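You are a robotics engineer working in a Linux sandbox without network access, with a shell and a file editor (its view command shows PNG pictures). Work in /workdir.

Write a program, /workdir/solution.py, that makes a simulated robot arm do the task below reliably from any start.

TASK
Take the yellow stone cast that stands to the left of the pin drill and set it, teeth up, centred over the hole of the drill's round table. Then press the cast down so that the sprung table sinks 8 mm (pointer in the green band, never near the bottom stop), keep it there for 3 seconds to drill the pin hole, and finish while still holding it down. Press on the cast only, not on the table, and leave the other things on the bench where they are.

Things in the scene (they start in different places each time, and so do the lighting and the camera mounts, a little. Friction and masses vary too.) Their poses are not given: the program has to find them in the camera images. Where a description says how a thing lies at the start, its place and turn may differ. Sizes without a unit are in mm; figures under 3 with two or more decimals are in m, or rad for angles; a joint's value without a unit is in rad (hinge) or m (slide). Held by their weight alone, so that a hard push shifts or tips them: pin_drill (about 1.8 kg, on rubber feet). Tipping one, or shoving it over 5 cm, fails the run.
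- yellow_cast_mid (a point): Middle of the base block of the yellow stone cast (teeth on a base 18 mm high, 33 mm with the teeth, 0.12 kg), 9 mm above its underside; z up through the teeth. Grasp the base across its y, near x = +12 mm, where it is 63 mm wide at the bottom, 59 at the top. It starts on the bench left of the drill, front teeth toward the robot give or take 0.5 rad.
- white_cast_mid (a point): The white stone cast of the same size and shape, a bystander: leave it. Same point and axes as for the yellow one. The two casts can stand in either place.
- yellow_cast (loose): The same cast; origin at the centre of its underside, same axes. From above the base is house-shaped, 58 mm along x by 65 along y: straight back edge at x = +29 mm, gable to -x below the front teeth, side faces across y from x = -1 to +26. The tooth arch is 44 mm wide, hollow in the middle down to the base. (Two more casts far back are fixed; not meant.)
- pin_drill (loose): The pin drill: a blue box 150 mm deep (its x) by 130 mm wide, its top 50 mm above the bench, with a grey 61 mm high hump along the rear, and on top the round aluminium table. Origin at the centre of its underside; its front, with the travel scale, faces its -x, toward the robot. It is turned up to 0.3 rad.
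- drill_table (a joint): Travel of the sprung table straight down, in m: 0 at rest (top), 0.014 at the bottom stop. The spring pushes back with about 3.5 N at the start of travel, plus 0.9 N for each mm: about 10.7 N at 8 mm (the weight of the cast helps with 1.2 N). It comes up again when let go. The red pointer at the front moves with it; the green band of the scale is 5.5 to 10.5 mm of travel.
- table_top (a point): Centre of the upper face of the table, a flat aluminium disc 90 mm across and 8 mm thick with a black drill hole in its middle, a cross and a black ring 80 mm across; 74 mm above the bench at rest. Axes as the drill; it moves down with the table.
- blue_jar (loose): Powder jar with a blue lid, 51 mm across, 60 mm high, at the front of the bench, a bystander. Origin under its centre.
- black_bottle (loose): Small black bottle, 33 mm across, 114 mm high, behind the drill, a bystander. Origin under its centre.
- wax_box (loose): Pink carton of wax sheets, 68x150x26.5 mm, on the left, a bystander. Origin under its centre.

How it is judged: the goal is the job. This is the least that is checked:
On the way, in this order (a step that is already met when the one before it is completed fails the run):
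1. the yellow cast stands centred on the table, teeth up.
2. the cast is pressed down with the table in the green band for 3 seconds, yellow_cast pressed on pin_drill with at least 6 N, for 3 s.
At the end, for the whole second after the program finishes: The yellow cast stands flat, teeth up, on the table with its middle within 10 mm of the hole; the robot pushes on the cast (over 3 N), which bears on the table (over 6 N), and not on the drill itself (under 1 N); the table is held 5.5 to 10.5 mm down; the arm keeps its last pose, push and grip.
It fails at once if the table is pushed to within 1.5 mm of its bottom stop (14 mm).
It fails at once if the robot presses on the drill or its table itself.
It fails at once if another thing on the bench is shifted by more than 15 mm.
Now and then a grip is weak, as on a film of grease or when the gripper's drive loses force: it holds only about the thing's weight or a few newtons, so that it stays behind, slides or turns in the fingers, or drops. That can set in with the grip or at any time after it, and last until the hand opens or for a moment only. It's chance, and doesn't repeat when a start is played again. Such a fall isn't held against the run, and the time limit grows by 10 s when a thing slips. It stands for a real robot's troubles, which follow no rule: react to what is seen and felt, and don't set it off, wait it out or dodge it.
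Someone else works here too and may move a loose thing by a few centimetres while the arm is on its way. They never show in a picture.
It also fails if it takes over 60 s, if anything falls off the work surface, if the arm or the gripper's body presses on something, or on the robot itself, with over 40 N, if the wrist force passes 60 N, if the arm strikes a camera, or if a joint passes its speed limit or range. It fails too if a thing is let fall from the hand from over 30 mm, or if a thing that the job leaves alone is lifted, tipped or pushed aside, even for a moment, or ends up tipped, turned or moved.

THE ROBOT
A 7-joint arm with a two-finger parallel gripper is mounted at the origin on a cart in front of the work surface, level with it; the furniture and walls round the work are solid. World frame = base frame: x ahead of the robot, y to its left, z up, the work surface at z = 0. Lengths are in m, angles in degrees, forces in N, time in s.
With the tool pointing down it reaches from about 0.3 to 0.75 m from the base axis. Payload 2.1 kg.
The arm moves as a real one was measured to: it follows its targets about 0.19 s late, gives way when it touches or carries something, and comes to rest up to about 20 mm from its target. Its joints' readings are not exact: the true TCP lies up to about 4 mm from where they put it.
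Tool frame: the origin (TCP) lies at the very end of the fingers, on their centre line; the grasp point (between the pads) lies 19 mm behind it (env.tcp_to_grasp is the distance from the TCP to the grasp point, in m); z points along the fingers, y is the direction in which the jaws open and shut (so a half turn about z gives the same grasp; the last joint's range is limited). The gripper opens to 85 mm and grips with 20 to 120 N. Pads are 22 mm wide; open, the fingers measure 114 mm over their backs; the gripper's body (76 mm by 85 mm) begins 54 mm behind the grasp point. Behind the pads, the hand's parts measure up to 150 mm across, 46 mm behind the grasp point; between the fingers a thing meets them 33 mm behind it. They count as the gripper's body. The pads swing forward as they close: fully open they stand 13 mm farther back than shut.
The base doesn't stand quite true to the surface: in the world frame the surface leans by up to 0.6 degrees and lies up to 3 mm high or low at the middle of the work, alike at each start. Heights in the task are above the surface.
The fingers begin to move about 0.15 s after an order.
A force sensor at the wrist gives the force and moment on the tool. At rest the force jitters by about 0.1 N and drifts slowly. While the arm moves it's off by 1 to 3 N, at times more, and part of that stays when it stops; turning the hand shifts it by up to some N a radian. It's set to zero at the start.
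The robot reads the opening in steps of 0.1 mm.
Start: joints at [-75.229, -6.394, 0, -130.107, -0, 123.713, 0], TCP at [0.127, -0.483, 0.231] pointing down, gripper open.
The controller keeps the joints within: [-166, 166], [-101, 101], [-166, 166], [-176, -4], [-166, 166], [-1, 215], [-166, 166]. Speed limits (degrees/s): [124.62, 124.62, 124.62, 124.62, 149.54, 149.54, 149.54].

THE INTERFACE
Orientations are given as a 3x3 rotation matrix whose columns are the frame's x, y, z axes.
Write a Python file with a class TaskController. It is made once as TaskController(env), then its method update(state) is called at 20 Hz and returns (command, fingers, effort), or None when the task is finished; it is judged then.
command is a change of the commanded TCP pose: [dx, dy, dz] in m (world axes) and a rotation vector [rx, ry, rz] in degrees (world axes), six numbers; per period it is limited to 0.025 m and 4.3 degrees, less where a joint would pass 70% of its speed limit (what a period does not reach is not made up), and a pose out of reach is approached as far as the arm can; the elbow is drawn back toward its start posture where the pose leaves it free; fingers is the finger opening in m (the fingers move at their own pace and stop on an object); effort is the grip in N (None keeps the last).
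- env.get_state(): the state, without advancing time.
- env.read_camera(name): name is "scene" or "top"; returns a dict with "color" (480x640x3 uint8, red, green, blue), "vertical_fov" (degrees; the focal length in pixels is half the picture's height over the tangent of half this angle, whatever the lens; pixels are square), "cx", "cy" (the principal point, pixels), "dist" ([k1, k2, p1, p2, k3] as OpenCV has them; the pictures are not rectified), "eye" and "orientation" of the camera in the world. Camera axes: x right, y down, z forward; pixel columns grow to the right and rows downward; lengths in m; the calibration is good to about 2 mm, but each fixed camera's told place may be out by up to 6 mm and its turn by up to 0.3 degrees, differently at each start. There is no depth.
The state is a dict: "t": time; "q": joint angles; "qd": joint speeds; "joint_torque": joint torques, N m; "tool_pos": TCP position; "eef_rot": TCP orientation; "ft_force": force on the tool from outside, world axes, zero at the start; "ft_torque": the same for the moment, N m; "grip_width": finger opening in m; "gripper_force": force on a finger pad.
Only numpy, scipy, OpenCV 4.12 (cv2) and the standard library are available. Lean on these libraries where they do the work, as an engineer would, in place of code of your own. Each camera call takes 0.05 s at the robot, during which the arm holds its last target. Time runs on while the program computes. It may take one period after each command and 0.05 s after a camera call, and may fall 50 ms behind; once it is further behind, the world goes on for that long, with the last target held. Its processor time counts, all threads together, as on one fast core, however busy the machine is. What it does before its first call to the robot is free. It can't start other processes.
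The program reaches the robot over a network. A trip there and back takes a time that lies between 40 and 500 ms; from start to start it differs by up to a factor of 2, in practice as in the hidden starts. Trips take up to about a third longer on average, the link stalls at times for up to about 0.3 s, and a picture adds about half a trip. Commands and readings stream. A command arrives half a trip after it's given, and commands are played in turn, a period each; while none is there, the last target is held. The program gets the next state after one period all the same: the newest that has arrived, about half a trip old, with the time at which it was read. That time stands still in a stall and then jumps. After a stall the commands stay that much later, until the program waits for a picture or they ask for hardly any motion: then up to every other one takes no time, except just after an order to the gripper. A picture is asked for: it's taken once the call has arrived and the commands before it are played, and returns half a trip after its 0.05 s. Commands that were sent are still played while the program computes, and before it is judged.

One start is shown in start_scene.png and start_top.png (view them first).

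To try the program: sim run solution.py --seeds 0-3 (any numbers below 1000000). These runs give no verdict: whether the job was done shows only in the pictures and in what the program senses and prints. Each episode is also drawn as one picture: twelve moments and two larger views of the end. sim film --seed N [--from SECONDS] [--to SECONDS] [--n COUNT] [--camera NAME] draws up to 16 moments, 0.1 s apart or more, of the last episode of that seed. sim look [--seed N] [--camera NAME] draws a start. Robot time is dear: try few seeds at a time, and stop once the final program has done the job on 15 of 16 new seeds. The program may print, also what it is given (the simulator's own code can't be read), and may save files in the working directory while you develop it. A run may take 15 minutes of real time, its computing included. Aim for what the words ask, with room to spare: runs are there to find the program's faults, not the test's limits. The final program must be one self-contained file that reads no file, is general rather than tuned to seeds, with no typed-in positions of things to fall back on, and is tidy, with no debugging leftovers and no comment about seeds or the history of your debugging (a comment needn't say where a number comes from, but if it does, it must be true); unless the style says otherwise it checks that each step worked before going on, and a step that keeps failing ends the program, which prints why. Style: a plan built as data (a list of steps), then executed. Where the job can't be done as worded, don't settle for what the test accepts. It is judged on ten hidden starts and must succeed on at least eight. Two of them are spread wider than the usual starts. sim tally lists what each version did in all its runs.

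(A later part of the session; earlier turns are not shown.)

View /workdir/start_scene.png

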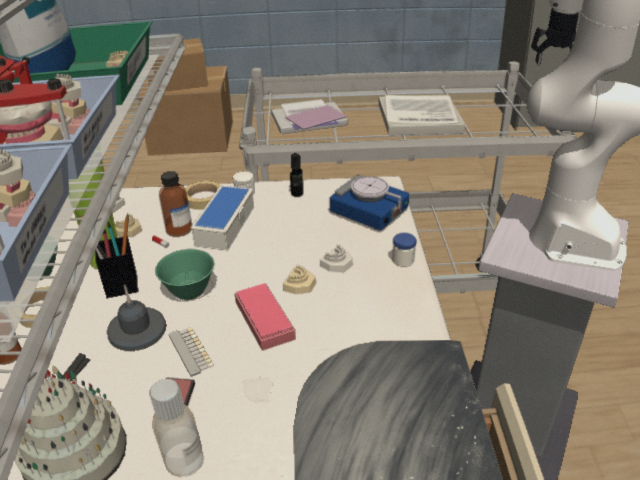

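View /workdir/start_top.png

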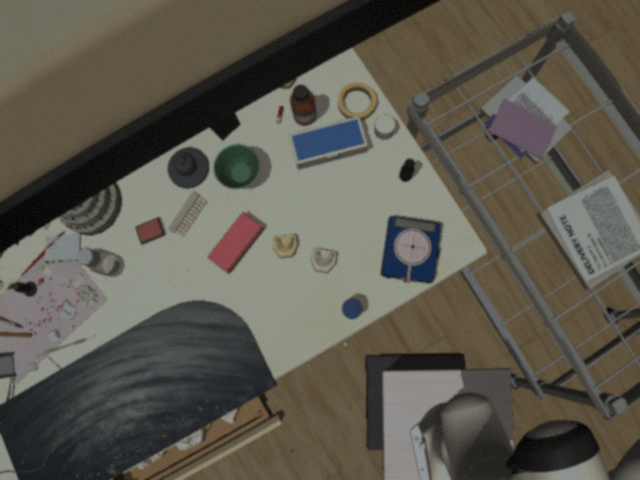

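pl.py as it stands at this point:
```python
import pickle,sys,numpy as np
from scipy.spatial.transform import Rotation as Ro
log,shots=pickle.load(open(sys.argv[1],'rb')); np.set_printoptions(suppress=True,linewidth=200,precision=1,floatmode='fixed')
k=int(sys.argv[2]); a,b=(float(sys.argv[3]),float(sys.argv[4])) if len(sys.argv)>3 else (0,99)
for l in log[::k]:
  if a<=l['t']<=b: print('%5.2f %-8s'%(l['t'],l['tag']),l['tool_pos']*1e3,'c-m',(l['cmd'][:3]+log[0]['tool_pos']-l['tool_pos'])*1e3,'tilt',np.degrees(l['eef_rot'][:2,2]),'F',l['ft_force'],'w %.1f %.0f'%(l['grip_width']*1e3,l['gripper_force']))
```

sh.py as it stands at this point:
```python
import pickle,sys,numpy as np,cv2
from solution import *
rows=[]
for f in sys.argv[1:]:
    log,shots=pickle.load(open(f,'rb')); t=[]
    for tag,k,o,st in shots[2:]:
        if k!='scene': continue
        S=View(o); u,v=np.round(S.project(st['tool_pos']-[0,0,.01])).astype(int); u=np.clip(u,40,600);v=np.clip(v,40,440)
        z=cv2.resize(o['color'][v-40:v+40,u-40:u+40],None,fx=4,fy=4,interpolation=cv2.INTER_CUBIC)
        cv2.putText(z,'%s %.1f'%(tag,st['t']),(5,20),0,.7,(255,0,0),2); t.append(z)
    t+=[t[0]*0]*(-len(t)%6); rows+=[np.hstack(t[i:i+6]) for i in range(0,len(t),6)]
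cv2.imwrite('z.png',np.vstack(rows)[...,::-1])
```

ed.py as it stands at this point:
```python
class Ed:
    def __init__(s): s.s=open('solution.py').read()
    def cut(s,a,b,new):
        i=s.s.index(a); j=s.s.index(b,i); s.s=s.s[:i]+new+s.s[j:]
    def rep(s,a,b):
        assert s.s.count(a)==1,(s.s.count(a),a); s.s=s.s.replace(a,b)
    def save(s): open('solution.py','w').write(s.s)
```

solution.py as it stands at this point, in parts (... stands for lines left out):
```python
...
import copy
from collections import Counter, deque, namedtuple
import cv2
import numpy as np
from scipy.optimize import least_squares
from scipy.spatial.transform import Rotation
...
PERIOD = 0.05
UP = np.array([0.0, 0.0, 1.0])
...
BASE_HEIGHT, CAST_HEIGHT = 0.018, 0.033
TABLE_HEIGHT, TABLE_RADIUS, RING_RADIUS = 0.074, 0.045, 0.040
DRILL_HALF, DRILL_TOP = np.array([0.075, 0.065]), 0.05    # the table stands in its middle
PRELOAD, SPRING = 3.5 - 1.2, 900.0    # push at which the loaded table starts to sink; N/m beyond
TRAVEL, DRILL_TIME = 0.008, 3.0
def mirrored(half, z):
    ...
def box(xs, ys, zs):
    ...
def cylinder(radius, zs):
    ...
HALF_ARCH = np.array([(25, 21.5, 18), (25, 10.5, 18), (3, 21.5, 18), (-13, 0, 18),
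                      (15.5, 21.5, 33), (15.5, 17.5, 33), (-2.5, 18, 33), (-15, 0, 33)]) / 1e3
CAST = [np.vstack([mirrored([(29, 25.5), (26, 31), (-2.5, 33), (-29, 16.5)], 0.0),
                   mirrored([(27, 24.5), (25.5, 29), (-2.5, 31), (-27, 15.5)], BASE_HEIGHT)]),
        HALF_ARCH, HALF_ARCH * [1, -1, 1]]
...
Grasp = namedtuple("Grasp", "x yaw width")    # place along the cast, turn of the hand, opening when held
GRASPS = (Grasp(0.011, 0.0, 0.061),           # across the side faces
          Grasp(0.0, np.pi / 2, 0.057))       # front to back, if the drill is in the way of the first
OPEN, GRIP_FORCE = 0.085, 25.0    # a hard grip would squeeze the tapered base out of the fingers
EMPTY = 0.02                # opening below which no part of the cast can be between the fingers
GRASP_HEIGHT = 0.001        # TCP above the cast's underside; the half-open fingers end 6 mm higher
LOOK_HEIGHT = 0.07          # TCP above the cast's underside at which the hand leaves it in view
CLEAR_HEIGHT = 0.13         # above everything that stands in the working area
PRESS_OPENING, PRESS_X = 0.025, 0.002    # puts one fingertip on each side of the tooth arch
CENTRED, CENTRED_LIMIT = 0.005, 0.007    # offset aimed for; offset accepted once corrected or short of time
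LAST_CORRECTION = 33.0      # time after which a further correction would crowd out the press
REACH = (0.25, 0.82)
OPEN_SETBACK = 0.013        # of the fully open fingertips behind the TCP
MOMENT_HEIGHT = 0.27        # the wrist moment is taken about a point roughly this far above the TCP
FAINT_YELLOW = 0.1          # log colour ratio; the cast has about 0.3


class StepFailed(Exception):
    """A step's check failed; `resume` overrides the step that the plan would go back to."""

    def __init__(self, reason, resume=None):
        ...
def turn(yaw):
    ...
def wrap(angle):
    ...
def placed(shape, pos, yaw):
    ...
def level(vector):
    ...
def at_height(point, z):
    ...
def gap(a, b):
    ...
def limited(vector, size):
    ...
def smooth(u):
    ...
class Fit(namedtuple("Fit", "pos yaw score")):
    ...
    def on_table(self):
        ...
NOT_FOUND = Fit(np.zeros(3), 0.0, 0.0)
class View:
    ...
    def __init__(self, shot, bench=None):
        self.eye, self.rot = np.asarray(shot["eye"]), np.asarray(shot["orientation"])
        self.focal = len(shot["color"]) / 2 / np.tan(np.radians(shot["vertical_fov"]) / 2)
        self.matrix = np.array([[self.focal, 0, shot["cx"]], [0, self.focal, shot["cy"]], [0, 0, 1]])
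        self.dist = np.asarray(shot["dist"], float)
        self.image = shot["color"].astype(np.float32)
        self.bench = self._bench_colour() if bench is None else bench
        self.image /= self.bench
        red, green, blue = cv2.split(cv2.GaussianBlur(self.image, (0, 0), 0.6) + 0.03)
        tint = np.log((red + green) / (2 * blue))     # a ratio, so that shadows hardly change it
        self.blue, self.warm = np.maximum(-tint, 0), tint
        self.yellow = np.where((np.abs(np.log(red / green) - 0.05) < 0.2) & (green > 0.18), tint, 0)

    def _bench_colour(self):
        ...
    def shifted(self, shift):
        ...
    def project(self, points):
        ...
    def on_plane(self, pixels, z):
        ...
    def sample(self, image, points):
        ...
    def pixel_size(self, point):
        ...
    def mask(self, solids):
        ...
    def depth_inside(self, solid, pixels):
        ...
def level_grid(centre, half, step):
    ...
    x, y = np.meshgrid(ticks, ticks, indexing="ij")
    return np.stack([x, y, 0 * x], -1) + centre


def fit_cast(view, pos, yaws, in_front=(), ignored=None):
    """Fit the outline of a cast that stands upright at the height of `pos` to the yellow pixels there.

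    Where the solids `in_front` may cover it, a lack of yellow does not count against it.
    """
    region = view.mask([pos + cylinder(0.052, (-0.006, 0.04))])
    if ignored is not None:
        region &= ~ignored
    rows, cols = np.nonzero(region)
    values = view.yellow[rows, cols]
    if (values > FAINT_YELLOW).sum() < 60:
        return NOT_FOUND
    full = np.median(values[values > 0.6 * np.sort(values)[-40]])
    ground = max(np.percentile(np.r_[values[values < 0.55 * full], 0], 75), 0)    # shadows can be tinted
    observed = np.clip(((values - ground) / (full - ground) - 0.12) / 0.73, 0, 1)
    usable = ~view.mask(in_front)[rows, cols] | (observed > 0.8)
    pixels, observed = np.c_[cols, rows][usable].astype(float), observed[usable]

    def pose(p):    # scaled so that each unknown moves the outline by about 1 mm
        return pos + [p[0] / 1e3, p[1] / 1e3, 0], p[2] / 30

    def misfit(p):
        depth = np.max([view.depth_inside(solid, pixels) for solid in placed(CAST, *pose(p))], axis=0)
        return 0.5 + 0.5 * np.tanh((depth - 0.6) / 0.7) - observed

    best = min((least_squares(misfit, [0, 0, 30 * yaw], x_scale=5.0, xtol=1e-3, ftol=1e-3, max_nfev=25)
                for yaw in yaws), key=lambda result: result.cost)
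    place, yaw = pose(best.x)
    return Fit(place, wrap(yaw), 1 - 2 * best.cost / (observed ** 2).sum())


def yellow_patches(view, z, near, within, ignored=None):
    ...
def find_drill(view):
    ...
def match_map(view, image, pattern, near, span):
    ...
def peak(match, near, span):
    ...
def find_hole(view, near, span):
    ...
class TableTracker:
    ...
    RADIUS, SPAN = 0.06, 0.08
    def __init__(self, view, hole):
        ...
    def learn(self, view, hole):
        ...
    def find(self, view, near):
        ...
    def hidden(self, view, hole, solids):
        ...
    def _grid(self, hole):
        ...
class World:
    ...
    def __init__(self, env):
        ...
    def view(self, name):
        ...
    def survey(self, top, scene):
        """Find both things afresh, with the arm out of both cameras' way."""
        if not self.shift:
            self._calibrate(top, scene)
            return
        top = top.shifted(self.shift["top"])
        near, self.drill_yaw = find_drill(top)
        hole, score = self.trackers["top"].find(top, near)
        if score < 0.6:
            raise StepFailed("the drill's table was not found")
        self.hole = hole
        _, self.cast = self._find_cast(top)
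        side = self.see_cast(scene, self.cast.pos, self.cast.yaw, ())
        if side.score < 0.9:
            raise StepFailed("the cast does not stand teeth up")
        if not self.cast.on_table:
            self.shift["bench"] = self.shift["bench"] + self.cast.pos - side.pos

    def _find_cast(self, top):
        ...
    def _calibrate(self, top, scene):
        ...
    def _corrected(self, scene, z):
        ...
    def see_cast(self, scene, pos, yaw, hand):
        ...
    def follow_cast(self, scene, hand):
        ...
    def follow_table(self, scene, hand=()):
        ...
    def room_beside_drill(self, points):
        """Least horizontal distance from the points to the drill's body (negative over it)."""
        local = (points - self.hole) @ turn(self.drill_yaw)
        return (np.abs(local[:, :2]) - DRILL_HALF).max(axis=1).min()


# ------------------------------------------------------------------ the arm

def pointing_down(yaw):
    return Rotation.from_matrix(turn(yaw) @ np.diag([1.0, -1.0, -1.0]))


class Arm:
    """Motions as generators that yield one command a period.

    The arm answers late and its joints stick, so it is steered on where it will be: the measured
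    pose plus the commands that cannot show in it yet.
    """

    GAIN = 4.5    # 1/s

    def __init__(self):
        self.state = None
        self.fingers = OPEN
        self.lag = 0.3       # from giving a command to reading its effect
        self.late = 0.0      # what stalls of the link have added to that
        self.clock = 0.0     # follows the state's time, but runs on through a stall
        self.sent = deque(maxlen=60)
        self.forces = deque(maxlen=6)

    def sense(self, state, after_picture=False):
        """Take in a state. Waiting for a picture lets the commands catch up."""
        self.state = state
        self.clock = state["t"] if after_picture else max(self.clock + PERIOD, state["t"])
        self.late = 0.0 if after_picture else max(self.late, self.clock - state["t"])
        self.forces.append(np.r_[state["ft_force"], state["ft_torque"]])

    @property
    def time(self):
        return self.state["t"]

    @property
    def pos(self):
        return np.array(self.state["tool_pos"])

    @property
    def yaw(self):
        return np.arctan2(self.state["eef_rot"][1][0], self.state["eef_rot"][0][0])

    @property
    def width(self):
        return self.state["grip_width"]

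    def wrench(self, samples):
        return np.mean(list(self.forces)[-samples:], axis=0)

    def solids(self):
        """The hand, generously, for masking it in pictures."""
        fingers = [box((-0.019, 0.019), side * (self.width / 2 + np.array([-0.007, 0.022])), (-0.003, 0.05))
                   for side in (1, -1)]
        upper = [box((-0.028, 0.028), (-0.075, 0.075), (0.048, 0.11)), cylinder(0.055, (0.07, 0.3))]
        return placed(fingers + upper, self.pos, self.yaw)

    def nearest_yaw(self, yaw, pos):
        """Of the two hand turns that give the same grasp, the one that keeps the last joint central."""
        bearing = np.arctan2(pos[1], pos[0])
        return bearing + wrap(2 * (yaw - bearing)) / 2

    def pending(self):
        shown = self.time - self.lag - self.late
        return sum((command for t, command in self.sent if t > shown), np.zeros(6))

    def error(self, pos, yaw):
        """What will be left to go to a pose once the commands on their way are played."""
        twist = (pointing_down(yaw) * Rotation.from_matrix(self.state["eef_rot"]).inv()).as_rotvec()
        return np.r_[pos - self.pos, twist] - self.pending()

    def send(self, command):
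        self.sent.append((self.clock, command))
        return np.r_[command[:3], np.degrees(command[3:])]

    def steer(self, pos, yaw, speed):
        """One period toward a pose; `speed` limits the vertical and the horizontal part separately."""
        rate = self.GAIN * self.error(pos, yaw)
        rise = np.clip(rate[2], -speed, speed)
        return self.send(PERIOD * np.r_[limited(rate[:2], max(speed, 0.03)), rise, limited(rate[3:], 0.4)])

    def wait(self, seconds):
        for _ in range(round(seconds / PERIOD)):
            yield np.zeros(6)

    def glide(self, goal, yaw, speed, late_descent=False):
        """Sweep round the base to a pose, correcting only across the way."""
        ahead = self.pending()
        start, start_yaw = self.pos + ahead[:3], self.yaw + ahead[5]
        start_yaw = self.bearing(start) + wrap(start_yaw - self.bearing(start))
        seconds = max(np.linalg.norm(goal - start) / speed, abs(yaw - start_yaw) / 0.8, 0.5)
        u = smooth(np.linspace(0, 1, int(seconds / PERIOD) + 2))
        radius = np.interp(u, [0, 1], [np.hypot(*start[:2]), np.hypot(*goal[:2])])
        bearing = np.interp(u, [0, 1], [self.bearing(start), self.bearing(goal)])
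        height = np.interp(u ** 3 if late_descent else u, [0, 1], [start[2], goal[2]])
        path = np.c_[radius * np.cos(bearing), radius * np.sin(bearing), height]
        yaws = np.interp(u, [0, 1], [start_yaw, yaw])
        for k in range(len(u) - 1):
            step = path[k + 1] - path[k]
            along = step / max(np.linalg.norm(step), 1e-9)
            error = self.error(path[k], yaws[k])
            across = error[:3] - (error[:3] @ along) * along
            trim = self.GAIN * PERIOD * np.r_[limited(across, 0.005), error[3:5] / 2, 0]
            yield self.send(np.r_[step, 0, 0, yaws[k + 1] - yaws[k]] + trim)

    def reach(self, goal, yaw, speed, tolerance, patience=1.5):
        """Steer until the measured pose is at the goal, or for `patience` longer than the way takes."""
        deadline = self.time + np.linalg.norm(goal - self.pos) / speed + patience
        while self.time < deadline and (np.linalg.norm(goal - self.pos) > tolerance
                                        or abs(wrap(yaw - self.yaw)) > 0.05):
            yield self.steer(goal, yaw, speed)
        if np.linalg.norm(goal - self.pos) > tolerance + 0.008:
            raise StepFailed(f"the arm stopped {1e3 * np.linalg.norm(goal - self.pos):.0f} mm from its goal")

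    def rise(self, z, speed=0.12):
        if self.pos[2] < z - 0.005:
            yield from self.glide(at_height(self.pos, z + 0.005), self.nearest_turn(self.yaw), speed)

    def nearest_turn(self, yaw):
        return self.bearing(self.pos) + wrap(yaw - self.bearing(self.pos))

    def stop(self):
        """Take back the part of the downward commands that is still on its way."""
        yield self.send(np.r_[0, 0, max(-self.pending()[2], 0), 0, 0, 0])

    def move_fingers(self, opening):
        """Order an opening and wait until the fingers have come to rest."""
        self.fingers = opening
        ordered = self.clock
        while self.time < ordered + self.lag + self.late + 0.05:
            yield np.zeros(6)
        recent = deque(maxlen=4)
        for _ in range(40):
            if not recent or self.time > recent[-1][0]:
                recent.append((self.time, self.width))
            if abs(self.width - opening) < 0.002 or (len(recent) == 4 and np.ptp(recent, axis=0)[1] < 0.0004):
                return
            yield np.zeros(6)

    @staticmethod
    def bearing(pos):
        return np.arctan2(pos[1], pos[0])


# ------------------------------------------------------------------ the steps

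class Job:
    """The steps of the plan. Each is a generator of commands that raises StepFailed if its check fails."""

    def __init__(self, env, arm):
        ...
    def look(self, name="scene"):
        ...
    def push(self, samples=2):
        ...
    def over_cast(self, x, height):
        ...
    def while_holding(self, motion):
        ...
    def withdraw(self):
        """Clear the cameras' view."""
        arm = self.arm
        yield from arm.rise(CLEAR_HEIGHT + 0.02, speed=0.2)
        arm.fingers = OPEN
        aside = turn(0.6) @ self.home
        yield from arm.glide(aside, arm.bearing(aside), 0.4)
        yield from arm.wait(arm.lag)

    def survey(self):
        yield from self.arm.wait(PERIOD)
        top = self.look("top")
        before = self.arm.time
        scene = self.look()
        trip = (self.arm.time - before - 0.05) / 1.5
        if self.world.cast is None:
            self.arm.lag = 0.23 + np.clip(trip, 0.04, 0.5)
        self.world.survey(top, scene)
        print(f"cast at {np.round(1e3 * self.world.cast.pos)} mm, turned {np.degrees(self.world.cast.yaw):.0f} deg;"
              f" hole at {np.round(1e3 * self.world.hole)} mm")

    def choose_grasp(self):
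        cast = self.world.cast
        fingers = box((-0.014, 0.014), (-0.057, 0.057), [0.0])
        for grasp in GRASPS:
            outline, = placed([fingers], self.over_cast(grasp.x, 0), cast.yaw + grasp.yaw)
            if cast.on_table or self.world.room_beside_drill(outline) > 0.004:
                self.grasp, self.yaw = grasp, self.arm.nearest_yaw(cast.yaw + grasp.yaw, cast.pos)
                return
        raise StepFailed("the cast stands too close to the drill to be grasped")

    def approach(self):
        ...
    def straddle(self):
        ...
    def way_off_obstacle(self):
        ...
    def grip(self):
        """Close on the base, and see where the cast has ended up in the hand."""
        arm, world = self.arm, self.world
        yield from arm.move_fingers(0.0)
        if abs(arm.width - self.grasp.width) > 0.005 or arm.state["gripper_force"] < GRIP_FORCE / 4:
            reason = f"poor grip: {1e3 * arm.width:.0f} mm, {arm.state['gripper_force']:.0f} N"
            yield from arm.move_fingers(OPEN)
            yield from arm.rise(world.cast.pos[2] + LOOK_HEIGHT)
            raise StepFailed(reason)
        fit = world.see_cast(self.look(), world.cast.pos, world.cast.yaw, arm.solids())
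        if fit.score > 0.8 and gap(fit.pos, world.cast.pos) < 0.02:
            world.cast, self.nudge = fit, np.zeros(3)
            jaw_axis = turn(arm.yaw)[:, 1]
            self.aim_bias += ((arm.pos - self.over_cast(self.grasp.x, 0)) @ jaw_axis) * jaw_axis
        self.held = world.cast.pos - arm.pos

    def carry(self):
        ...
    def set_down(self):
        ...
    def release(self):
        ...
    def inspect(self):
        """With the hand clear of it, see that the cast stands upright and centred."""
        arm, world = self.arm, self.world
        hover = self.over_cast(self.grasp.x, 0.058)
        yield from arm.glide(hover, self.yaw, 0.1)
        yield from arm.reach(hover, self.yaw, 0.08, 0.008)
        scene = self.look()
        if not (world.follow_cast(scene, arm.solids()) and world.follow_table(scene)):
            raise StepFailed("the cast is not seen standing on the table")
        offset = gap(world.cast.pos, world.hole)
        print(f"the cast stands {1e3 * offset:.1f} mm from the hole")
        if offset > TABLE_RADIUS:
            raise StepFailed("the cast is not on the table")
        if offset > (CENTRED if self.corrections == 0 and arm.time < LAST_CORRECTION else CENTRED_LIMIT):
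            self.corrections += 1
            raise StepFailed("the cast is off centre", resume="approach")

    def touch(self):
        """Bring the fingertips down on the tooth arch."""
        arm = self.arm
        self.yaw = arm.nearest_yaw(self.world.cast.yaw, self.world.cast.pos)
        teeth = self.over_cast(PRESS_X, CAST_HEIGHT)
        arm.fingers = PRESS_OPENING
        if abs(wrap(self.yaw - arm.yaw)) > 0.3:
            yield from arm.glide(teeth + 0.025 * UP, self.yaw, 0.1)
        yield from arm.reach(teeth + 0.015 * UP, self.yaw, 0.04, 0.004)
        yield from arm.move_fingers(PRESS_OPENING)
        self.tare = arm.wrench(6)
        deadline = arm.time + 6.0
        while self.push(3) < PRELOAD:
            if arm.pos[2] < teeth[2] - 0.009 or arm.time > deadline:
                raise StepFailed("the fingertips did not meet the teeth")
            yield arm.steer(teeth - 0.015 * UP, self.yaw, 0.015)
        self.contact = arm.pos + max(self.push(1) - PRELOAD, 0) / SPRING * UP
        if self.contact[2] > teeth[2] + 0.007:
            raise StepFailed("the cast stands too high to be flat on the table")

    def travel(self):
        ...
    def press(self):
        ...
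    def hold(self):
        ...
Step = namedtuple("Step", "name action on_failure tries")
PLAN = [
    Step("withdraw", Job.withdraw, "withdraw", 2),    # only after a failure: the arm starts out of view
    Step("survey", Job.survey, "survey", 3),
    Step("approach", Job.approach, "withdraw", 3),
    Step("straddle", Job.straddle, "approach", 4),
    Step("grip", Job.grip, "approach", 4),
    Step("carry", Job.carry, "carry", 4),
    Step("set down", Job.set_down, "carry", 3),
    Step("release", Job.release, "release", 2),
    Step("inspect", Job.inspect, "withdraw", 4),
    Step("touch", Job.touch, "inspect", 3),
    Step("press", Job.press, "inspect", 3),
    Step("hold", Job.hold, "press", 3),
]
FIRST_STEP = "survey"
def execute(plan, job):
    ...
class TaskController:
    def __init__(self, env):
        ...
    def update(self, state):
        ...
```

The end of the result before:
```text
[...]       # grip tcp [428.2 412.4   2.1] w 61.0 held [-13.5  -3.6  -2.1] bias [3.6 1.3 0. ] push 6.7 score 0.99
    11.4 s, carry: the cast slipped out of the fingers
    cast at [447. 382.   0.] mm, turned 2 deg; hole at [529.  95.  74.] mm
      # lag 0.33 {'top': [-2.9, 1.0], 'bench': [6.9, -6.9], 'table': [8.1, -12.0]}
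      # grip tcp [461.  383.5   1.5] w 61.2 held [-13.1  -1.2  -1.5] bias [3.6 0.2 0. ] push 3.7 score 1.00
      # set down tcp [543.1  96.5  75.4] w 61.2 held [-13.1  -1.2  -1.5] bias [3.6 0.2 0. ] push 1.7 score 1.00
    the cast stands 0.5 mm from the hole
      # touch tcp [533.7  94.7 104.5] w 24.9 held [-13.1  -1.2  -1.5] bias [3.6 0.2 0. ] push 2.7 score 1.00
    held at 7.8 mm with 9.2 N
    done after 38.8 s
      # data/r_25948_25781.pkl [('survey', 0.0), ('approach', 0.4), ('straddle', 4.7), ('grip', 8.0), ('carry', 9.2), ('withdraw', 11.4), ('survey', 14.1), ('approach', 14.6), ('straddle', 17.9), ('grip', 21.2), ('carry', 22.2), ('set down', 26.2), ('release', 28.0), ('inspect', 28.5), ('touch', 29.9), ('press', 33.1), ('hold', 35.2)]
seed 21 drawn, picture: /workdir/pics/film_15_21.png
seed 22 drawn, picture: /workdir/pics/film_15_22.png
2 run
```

```bash
cd /workdir; python3 pl.py data/r_25609_25457.pkl 1 28.3 29.2; python3 sh.py data/r_25609_25457.pkl data/r_25948_25781.pkl; sim tally
```

View /workdir/z.png

```text
28.33 set down [492.0  73.3  82.9] c-m [14.4 12.4 -2.1] tilt [-0.1 -0.1] F [ 0.4  0.6 -1.4] w 60.3 28
28.38 set down [492.1  73.3  81.9] c-m [14.3 12.4 -1.6] tilt [-0.1 -0.1] F [ 0.1  0.3 -1.0] w 60.3 28
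28.43 set down [492.1  73.3  81.0] c-m [14.2 12.4 -1.4] tilt [-0.1 -0.1] F [ 0.3  0.3 -1.8] w 60.3 28
28.49 set down [492.2  73.4  80.1] c-m [14.1 12.4 -1.1] tilt [-0.1 -0.1] F [-0.3 -0.3 -1.6] w 60.3 28
28.53 set down [492.3  73.4  79.5] c-m [14.0 12.4 -1.1] tilt [-0.0 -0.0] F [-0.3  0.2 -1.6] w 60.3 28
28.59 set down [492.3  73.4  78.9] c-m [13.9 12.4 -1.0] tilt [-0.0 -0.0] F [ 0.0 -0.0 -0.9] w 60.3 28
28.64 set down [492.4  73.4  78.3] c-m [13.7 12.4 -1.0] tilt [-0.0 -0.0] F [-0.9 -0.3  1.6] w 60.3 29
28.69 set down [492.5  73.4  78.3] c-m [13.6 12.4  2.6] tilt [-0.0 -0.0] F [-1.4 -0.5  2.3] w 60.3 28
28.73 release  [492.7  73.4  78.4] c-m [13.5 12.3  2.5] tilt [-0.0 -0.0] F [-0.2 -0.3  0.4] w 60.3 28
28.78 release  [492.8  73.4  78.4] c-m [13.4 12.3  2.5] tilt [ 0.0 -0.0] F [-0.5 -0.4  0.8] w 60.3 28
28.83 release  [492.9  73.4  78.4] c-m [13.3 12.3  2.5] tilt [0.0 0.0] F [-0.5 -0.3  1.1] w 60.3 28
28.89 release  [492.9  73.5  78.4] c-m [13.2 12.3  2.5] tilt [0.0 0.0] F [-0.4 -0.4  0.7] w 60.3 28
28.94 release  [493.0  73.5  78.4] c-m [13.2 12.3  2.4] tilt [0.0 0.0] F [-0.2 -0.2 -0.2] w 60.3 28
28.98 release  [493.0  73.5  78.4] c-m [13.2 12.3  2.4] tilt [0.0 0.0] F [-0.3 -0.2 -0.1] w 62.7 0
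29.03 release  [493.1  73.6  78.5] c-m [13.1 12.2  2.4] tilt [0.0 0.0] F [ 0.3 -0.4 -0.1] w 69.6 0
29.09 release  [493.3  73.7  78.6] c-m [12.8 12.1  2.2] tilt [0.1 0.1] F [0.2 0.0 0.3] w 77.5 0
29.14 inspect  [493.5  73.8  78.8] c-m [12.6 12.0  3.3] tilt [0.1 0.1] F [ 0.0 -0.2  0.2] w 83.8 0
29.19 inspect  [493.6  73.8  78.9] c-m [12.4 11.8  6.6] tilt [0.1 0.1] F [ 0.0 -0.3  0.1] w 84.9 0
version 1, cap.py: 2 runs, on seeds 0-1; peak wrist force 0 N, highest fall 0 mm, largest shift of a thing to be left alone 0 mm
version 2, exp.py: 1 runs, on seeds 0; peak wrist force 10 N, highest fall 0 mm, largest shift of a thing to be left alone 0 mm
version 3, dev.py: 4 runs, on seeds 1-4; peak wrist force 14 N, highest fall 0 mm, largest shift of a thing to be left alone 0 mm
version 4, dev.py: 4 runs, on seeds 5,8,12,20; peak wrist force 10 N, highest fall 0 mm, largest shift of a thing to be left alone 0 mm
version 5, dev1.py: 1 runs, on seeds 21; peak wrist force 11 N, highest fall 0 mm, largest shift of a thing to be left alone 1 mm
version 6, dev2.py: 1 runs, on seeds 18; peak wrist force 9 N, highest fall 0 mm, largest shift of a thing to be left alone 0 mm
version 7, dev1.py: 2 runs, on seeds 21-22; peak wrist force 10 N, highest fall 102 mm, largest shift of a thing to be left alone 0 mm
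The program as it stands hasn't run.
```

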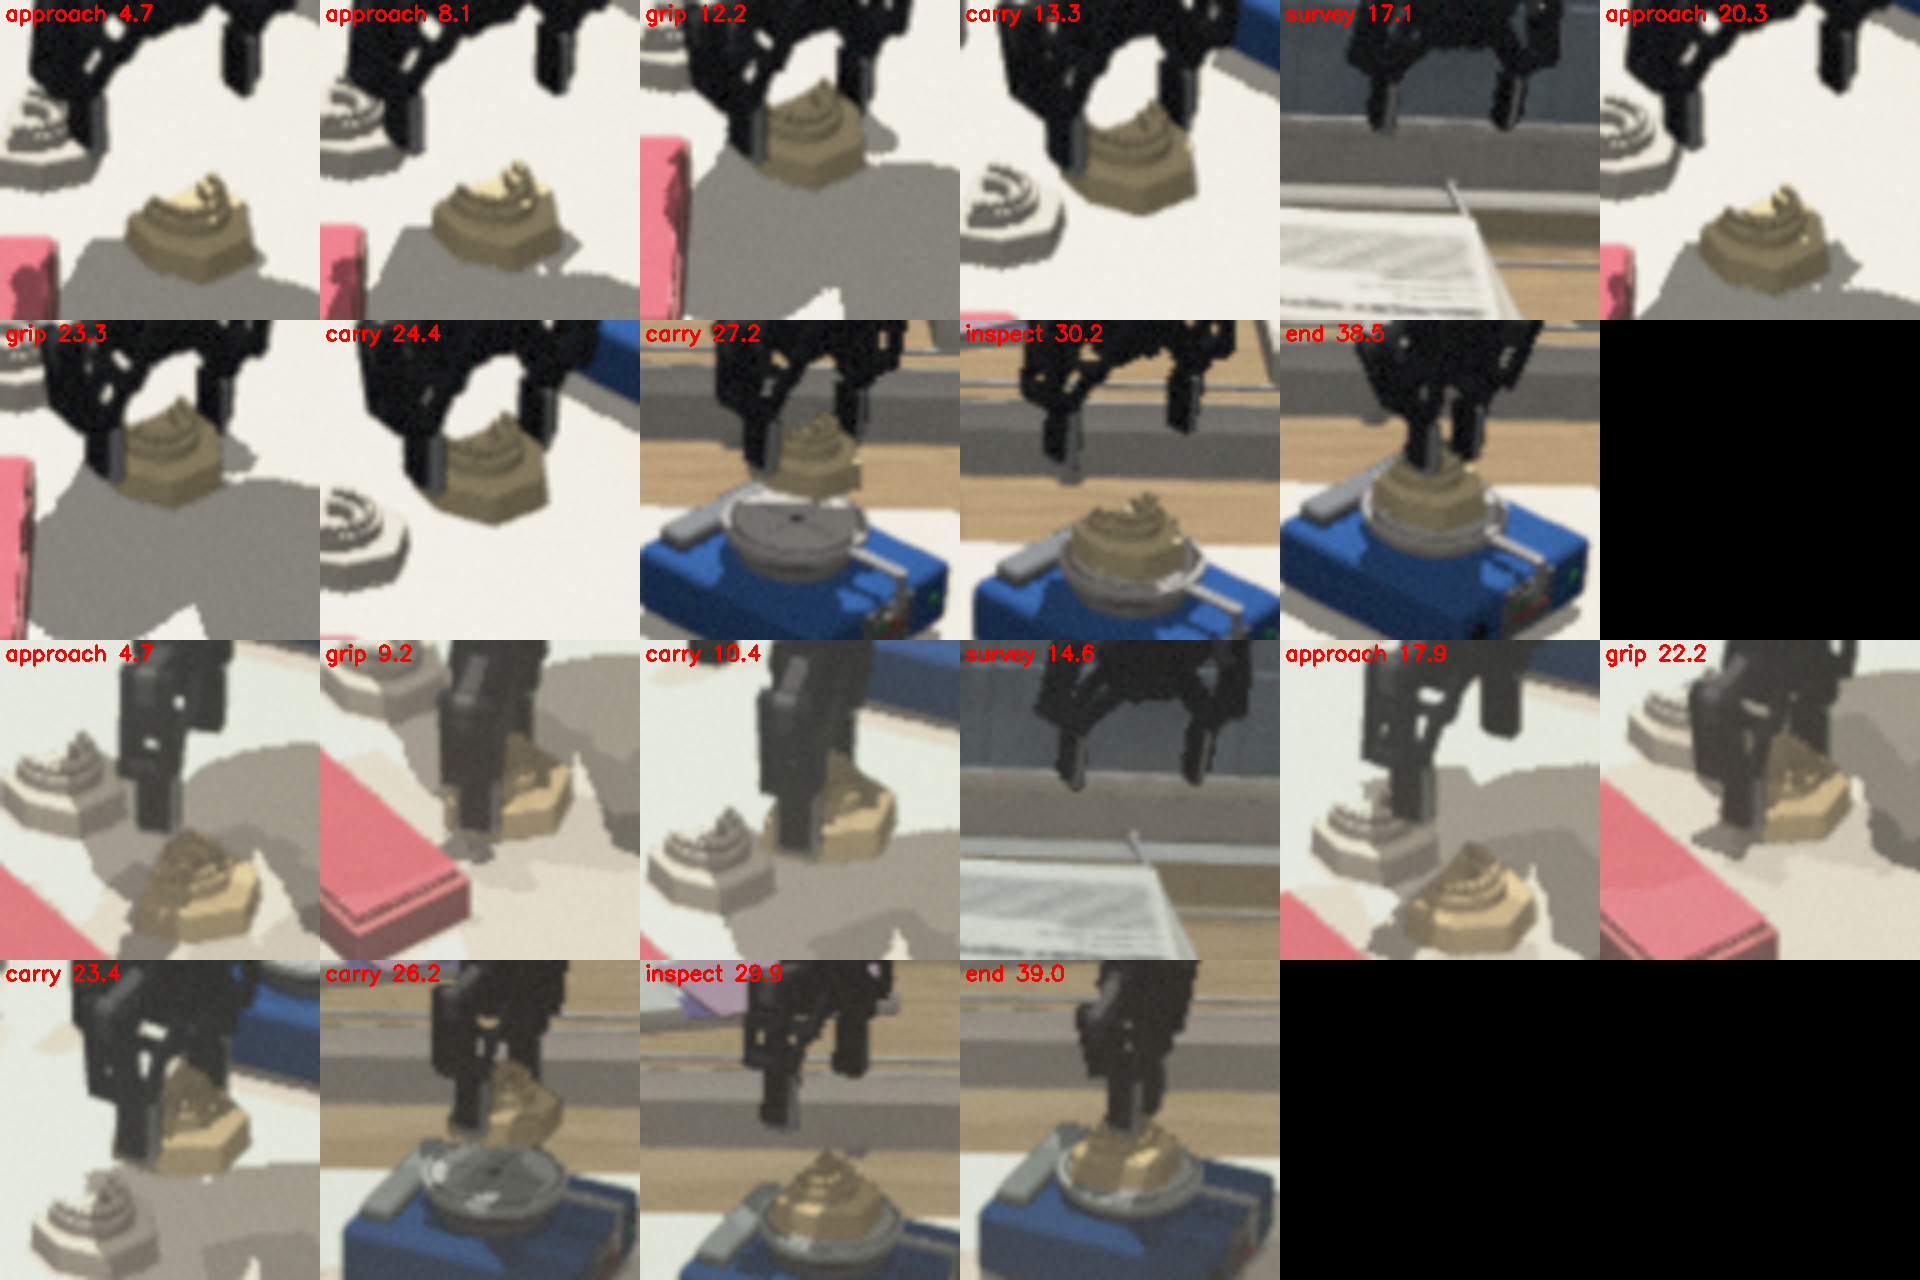

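```bash
cd /workdir; cat > wd.py <<'E'
import pickle,numpy as np,glob,os
for f in sorted(glob.glob('data/r_*'),key=os.path.getmtime):
    log,_=pickle.load(open(f,'rb'))
    print(f[7:12],[(round(b['t'],2),b['tag'],round(b['tool_pos'][2]*1e3),round(a['grip_width']*1e3,1),round(b['grip_width']*1e3,1),round(b['gripper_force'])) for a,b in zip(log,log[1:]) if b['tag'] in('carry','set down') and abs(a['grip_width']-b['grip_width'])>2e-4][:5])
E
python3 wd.py;  python3 pl.py data/r_25609_25457.pkl 1 22.9 24
```

```text
25678 []
25839 []
24315 []
25895 [(14.86, 'set down', 79, 59.7, 59.0, 53)]
23348 []
23233 []
23808 []
26350 [(22.84, 'set down', 79, 61.0, 59.3, 32)]
22798 []
25948 [(10.81, 'carry', 127, 61.0, 64.5, 0), (10.86, 'carry', 127, 64.5, 71.5, 0), (10.92, 'carry', 127, 71.5, 74.9, 0), (11.06, 'carry', 126, 74.9, 71.5, 0), (11.12, 'carry', 126, 71.5, 63.4, 0)]
25609 [(12.29, 'carry', 4, 61.1, 60.6, 26), (12.38, 'carry', 4, 60.6, 60.3, 26), (12.49, 'carry', 5, 60.1, 59.9, 26), (12.54, 'carry', 6, 59.9, 59.6, 26), (12.58, 'carry', 7, 59.6, 59.2, 27)]
22.92 grip     [470.9 376.6   1.6] c-m [ 8.5 13.3  0.5] tilt [ 0.0 -0.0] F [-0.0  0.1  0.1] w 72.7 0
22.97 grip     [470.9 376.6   1.5] c-m [ 8.5 13.3  0.5] tilt [ 0.0 -0.0] F [-0.6 -1.3  4.3] w 65.8 2
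23.01 grip     [471.3 376.8   1.9] c-m [ 8.2 13.1  0.2] tilt [0.1 0.0] F [-4.3 -4.0  6.2] w 61.2 26
23.07 grip     [471.7 377.3   2.5] c-m [ 7.8 12.6 -0.4] tilt [0.1 0.1] F [-0.1  0.3 -0.8] w 61.1 27
23.11 grip     [471.6 377.2   2.1] c-m [ 7.9 12.7 -0.1] tilt [0.1 0.1] F [-0.0  0.2  3.8] w 61.1 28
23.16 carry    [471.6 377.2   2.1] c-m [ 7.9 12.7  1.0] tilt [0.1 0.1] F [-0.0 -0.0  3.1] w 61.1 28
23.39 carry    [471.8 377.1   2.3] c-m [ 7.6 12.8  3.9] tilt [0.1 0.1] F [0.1 0.0 2.0] w 62.2 5
23.44 carry    [471.8 377.1   2.3] c-m [ 7.6 12.8  8.7] tilt [0.2 0.1] F [0.3 0.1 2.1] w 62.2 5
23.49 carry    [471.8 377.1   2.3] c-m [ 7.6 12.8 15.0] tilt [0.2 0.1] F [ 0.0 -0.2  2.1] w 62.2 5
23.54 carry    [471.8 377.1   2.3] c-m [ 7.7 12.8 22.5] tilt [0.2 0.1] F [ 0.0 -0.1  2.2] w 62.2 5
23.59 carry    [471.9 377.2   2.3] c-m [ 7.6 12.7 31.1] tilt [0.2 0.1] F [-0.2 -0.4  1.8] w 62.2 5
23.63 carry    [471.9 377.2   2.4] c-m [ 7.5 12.7 40.5] tilt [0.2 0.1] F [-0.5 -0.5  0.9] w 62.2 5
23.69 carry    [472.3 377.4   3.0] c-m [ 7.0 12.5 49.8] tilt [0.2 0.2] F [-0.9 -0.6 -0.3] w 62.2 3
23.74 carry    [473.1 377.8   4.7] c-m [ 6.0 11.8 58.5] tilt [0.3 0.3] F [-0.7 -1.0 -3.9] w 60.3 31
23.79 carry    [474.3 378.8   7.6] c-m [ 4.3 10.5 66.0] tilt [0.5 0.4] F [ 0.8  0.2 -2.3] w 60.3 28
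23.83 carry    [475.2 379.6  11.0] c-m [ 2.9  9.3 73.0] tilt [0.6 0.6] F [-0.4  0.8 -2.4] w 60.3 28
23.88 carry    [476.0 380.4  16.5] c-m [ 1.4  8.0 77.5] tilt [0.7 0.6] F [-0.3 -0.3 -3.0] w 60.3 28
23.94 carry    [476.8 381.0  25.1] c-m [ 0.0  6.8 78.3] tilt [0.7 0.7] F [ 0.7 -0.2 -3.0] w 60.3 28
23.99 carry    [477.4 381.5  34.2] c-m [-1.2  5.9 77.8] tilt [0.8 0.6] F [-0.6 -0.1 -1.8] w 60.3 28
```

```bash
cd /workdir; python3 - <<'E'
from ed import Ed
e=Ed()
e.rep('''        self.yellow = np.where((np.abs(np.log(red / green) - 0.05) < 0.2) & (green > 0.18), tint, 0)
''','''        red_or_green = np.abs(np.log(red / green) - 0.05) > 0.2
        self.yellow = np.where(~red_or_green & (green > 0.18), tint, 0)
        self.other_colour = cv2.dilate((red_or_green | (self.blue > 0.25)).astype(np.uint8), np.ones((3, 3))) > 0
''')
e.rep('''    Where the solids `in_front` may cover it, a lack''','''    Where the solids `in_front` or things of another colour may cover it, a lack''')
e.rep('usable = ~view.mask(in_front)[rows, cols] |','usable = ~(view.mask(in_front) | view.other_colour)[rows, cols] |')
e.rep('''        yield from arm.move_fingers(0.0)
''','''        yield from arm.move_fingers(0.0)
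        scene = self.look()
''')
e.rep('GRIP_FORCE / 4','GRIP_FORCE / 2')
e.rep('world.see_cast(self.look(), world.cast.pos','world.see_cast(scene, world.cast.pos')
e.rep('''        start, start_yaw = self.pos + ahead[:3], self.yaw + ahead[5]
        start_yaw = self.bearing(start) + wrap(start_yaw - self.bearing(start))
''','''        start, start_yaw = self.pos + ahead[:3], self.yaw + ahead[5]
''')
e.rep('''        return np.arctan2(self.state["eef_rot"][1][0], self.state["eef_rot"][0][0])
''','''        """The hand's turn, counted within half a turn of the arm's direction."""
        ahead = bearing(self.pos)
        return ahead + wrap(bearing(np.asarray(self.state["eef_rot"])[:, 0]) - ahead)
''')
e.cut('    def nearest_yaw','    def pending','')
e.cut('    def nearest_turn','    def stop','')
e.rep('self.nearest_turn(self.yaw)','self.yaw')
e.rep('''
    @staticmethod
    def bearing(pos):
        return np.arctan2(pos[1], pos[0])
''','')
e.rep('''def pointing_down(yaw):''','''def bearing(vector):
    return np.arctan2(vector[1], vector[0])


def easier_yaw(yaw, pos):
    """Of the two hand turns that give the same grasp at `pos`, the one that keeps the last joint central."""
    return bearing(pos) + wrap(2 * (yaw - bearing(pos))) / 2


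def pointing_down(yaw):''')
e.rep('''        bearing = np.interp(u, [0, 1], [self.bearing(start), self.bearing(goal)])''','''        angle = np.interp(u, [0, 1], [bearing(start), bearing(goal)])''')
e.rep('radius * np.cos(bearing), radius * np.sin(bearing)','radius * np.cos(angle), radius * np.sin(angle)')
e.rep('arm.bearing(aside)','bearing(aside)')
e.rep('self.arm.nearest_yaw(','easier_yaw(')
e.rep('arm.nearest_yaw(','easier_yaw(')
e.rep('''    def choose_grasp(self):
''','''    def choose_grasp(self):
        """Take the first grasp that keeps the open fingers off the drill."""
''')
e.rep('''    def survey(self):
''','''    def survey(self):
        """Locate the cast and the hole; the first pictures also time the link."""
''')
e.save()
E
cat > tv5.py <<'E'
import pickle,numpy as np,glob,cv2
from solution import *
np.set_printoptions(suppress=True,precision=1,linewidth=200)
for f in glob.glob('data/r_*')[:6]:
    log,sh=pickle.load(open(f,'rb')); S=View(sh[1][2]); out=[]
    for tag,k,o,st in sh[2:]:
        if tag in('carry','inspect') and k=='scene':
            w=World(None); w.survey(View(sh[0][2]),S); h=w.hole; w.hole=w.fixed_hole=h+[.03,-.025,0]
            import io,contextlib
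            with contextlib.redirect_stdout(io.StringIO()): ok=w.follow_table(View(o,S.bench))
            out.append((tag,ok,round(1e3*float(gap(h,w.hole)),1)))
    print(out)
V=View(sh[1][2]); p=np.array([.45,.33,0]); sc=[]
for yaw in np.arange(0,6.2,.5):
    V.yellow=cv2.GaussianBlur(V.mask(placed([s*[1,1,-1]+[0,0,.033] for s in CAST],p,yaw)).astype(np.float32)*.3,(0,0),.8); V.other_colour[:]=False
    sc.append(fit_cast(V,p,[yaw]).score)
print('upside down',np.round(np.array(sc)*100))
E
OMP_NUM_THREADS=1 python3 tv5.py; OMP_NUM_THREADS=1 python3 tv.py | grep -o '[0-9.]* [0-9.]* hole\|moved [0-9.]* [A-Za-z]*' | sort | uniq -c; python3 -m pyflakes solution.py; awk 'length>120' solution.py
```

```text
[('carry', True, 0.0), ('carry', True, 0.0), ('inspect', True, 0.0), ('carry', True, 0.0), ('inspect', True, 0.0)]
[('carry', True, 0.0), ('carry', True, 1.0), ('inspect', True, 1.0)]
[('carry', True, 0.0), ('inspect', True, 0.0)]
[('carry', True, 0.0), ('carry', True, 0.0), ('inspect', True, 2.2)]
[('carry', True, 0.0), ('inspect', True, 0.0)]
[('carry', True, 0.0), ('inspect', True, 1.0), ('carry', True, 1.0), ('inspect', True, 1.0)]
upside down [86. 89. 90. 91. 88. 89. 90. 90. 88. 85. 91. 89. 87.]
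      1 0.97 1.00 hole
      1 0.98 0.99 hole
      1 0.99 0.98 hole
      6 0.99 0.99 hole
      9 0.99 1.00 hole
     14 1.00 0.99 hole
     10 1.00 1.00 hole
     41 moved 0.0 True
      1 moved 0.1 True
```

```bash
cd /workdir; python3 - <<'E'
from ed import Ed
e=Ed()
e.rep('''        if side.score < 0.9:
            raise StepFailed("the cast does not stand''','''        if side.score < UPRIGHT:
            raise StepFailed("the cast does not stand''')
e.rep('''        if not (world.follow_cast(scene, arm.solids()) and world.follow_table(scene)):
''','''        if not (world.follow_cast(scene, arm.solids()) and world.cast.score > UPRIGHT and world.follow_table(scene)):
''')
e.rep('FAINT_YELLOW = 0.1 ','UPRIGHT = 0.93              # least score, seen from the side, of a cast that stands teeth up\nFAINT_YELLOW = 0.1 ')
e.save()
E
sim run solution.py --seeds 100-107 --film
```

```text
seed 100: ran (23.97 s, 0.23 s of it while the program computed)
  peaks (forces smoothed over 0.04 s; joint_speed as a share of its limit): {'wrist_N': 9.17, 'joint_speed': 0.3}
  printed:
    cast at [449. 252.   0.] mm, turned 3 deg; hole at [489.  42.  74.] mm
    the cast stands 3.4 mm from the hole
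    held at 7.7 mm with 9.1 N
    done after 22.6 s
seed 101: ran (25.17 s, 0.18 s of it while the program computed)
  peaks (forces smoothed over 0.04 s; joint_speed as a share of its limit): {'wrist_N': 9.44, 'joint_speed': 0.33}
  printed:
    cast at [511. 349.   0.] mm, turned 18 deg; hole at [504. 121.  74.] mm
    the cast stands 1.7 mm from the hole
    held at 7.9 mm with 9.0 N
    done after 23.8 s
seed 102: ran (27.48 s, 0.33 s of it while the program computed)
  peaks (forces smoothed over 0.04 s; joint_speed as a share of its limit): {'wrist_N': 9.46, 'joint_speed': 0.31}; upsets: ['yellow_cast was moved 26 mm at 2.7 s']
  printed:
    cast at [524. 234.   0.] mm, turned -12 deg; hole at [541.  94.  74.] mm
    the cast has been moved by 26 mm
    the cast stands 1.8 mm from the hole
    held at 7.7 mm with 9.0 N
    done after 26.1 s
seed 103: ran (27.3 s, 0.34 s of it while the program computed)
  peaks (forces smoothed over 0.04 s; joint_speed as a share of its limit): {'wrist_N': 9.38, 'joint_speed': 0.36}; upsets: ['yellow_cast was moved 18 mm at 3.1 s']
  printed:
    cast at [297. 379.   0.] mm, turned 13 deg; hole at [416. 114.  74.] mm
    the cast has been moved by 18 mm
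    the cast stands 2.0 mm from the hole
    held at 7.6 mm with 9.0 N
    done after 25.9 s
seed 104: ran (24.52 s, 0.19 s of it while the program computed)
  peaks (forces smoothed over 0.04 s; joint_speed as a share of its limit): {'wrist_N': 9.26, 'joint_speed': 0.34}
  printed:
    cast at [486. 431.   0.] mm, turned -12 deg; hole at [464. 204.  74.] mm
    the cast stands 3.8 mm from the hole
    held at 7.7 mm with 9.1 N
    done after 23.1 s
seed 105: ran (28.37 s, 0.26 s of it while the program computed)
  peaks (forces smoothed over 0.04 s; joint_speed as a share of its limit): {'wrist_N': 9.08, 'joint_speed': 0.45}; upsets: ['yellow_cast was moved 29 mm at 3.4 s']
  printed:
    cast at [602. 365.   0.] mm, turned 2 deg; hole at [538. 214.  74.] mm
    the cast has been moved by 30 mm
    the cast stands 1.4 mm from the hole
    held at 7.6 mm with 9.2 N
    done after 26.9 s
seed 106: ran (26.65 s, 0.17 s of it while the program computed)
  peaks (forces smoothed over 0.04 s; joint_speed as a share of its limit): {'wrist_N': 9.67, 'joint_speed': 0.34}
  printed:
    cast at [394. 457.   0.] mm, turned -22 deg; hole at [486. 219.  74.] mm
    the cast stands 3.0 mm from the hole
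    held at 7.9 mm with 9.0 N
    done after 25.2 s
seed 107: ran (25.69 s, 0.19 s of it while the program computed)
  peaks (forces smoothed over 0.04 s; joint_speed as a share of its limit): {'wrist_N': 9.48, 'joint_speed': 0.4}
  printed:
    cast at [557. 268.   0.] mm, turned 18 deg; hole at [428.  84.  74.] mm
    the cast stands 1.7 mm from the hole
    held at 7.8 mm with 9.3 N
    done after 24.3 s
seed 100 drawn, picture: /workdir/pics/film_23_100.png
seed 101 drawn, picture: /workdir/pics/film_23_101.png
seed 102 drawn, picture: /workdir/pics/film_23_102.png
seed 103 drawn, picture: /workdir/pics/film_23_103.png
seed 104 drawn, picture: /workdir/pics/film_23_104.png
seed 105 drawn, picture: /workdir/pics/film_23_105.png
seed 106 drawn, picture: /workdir/pics/film_23_106.png
seed 107 drawn, picture: /workdir/pics/film_23_107.png
8 run
```

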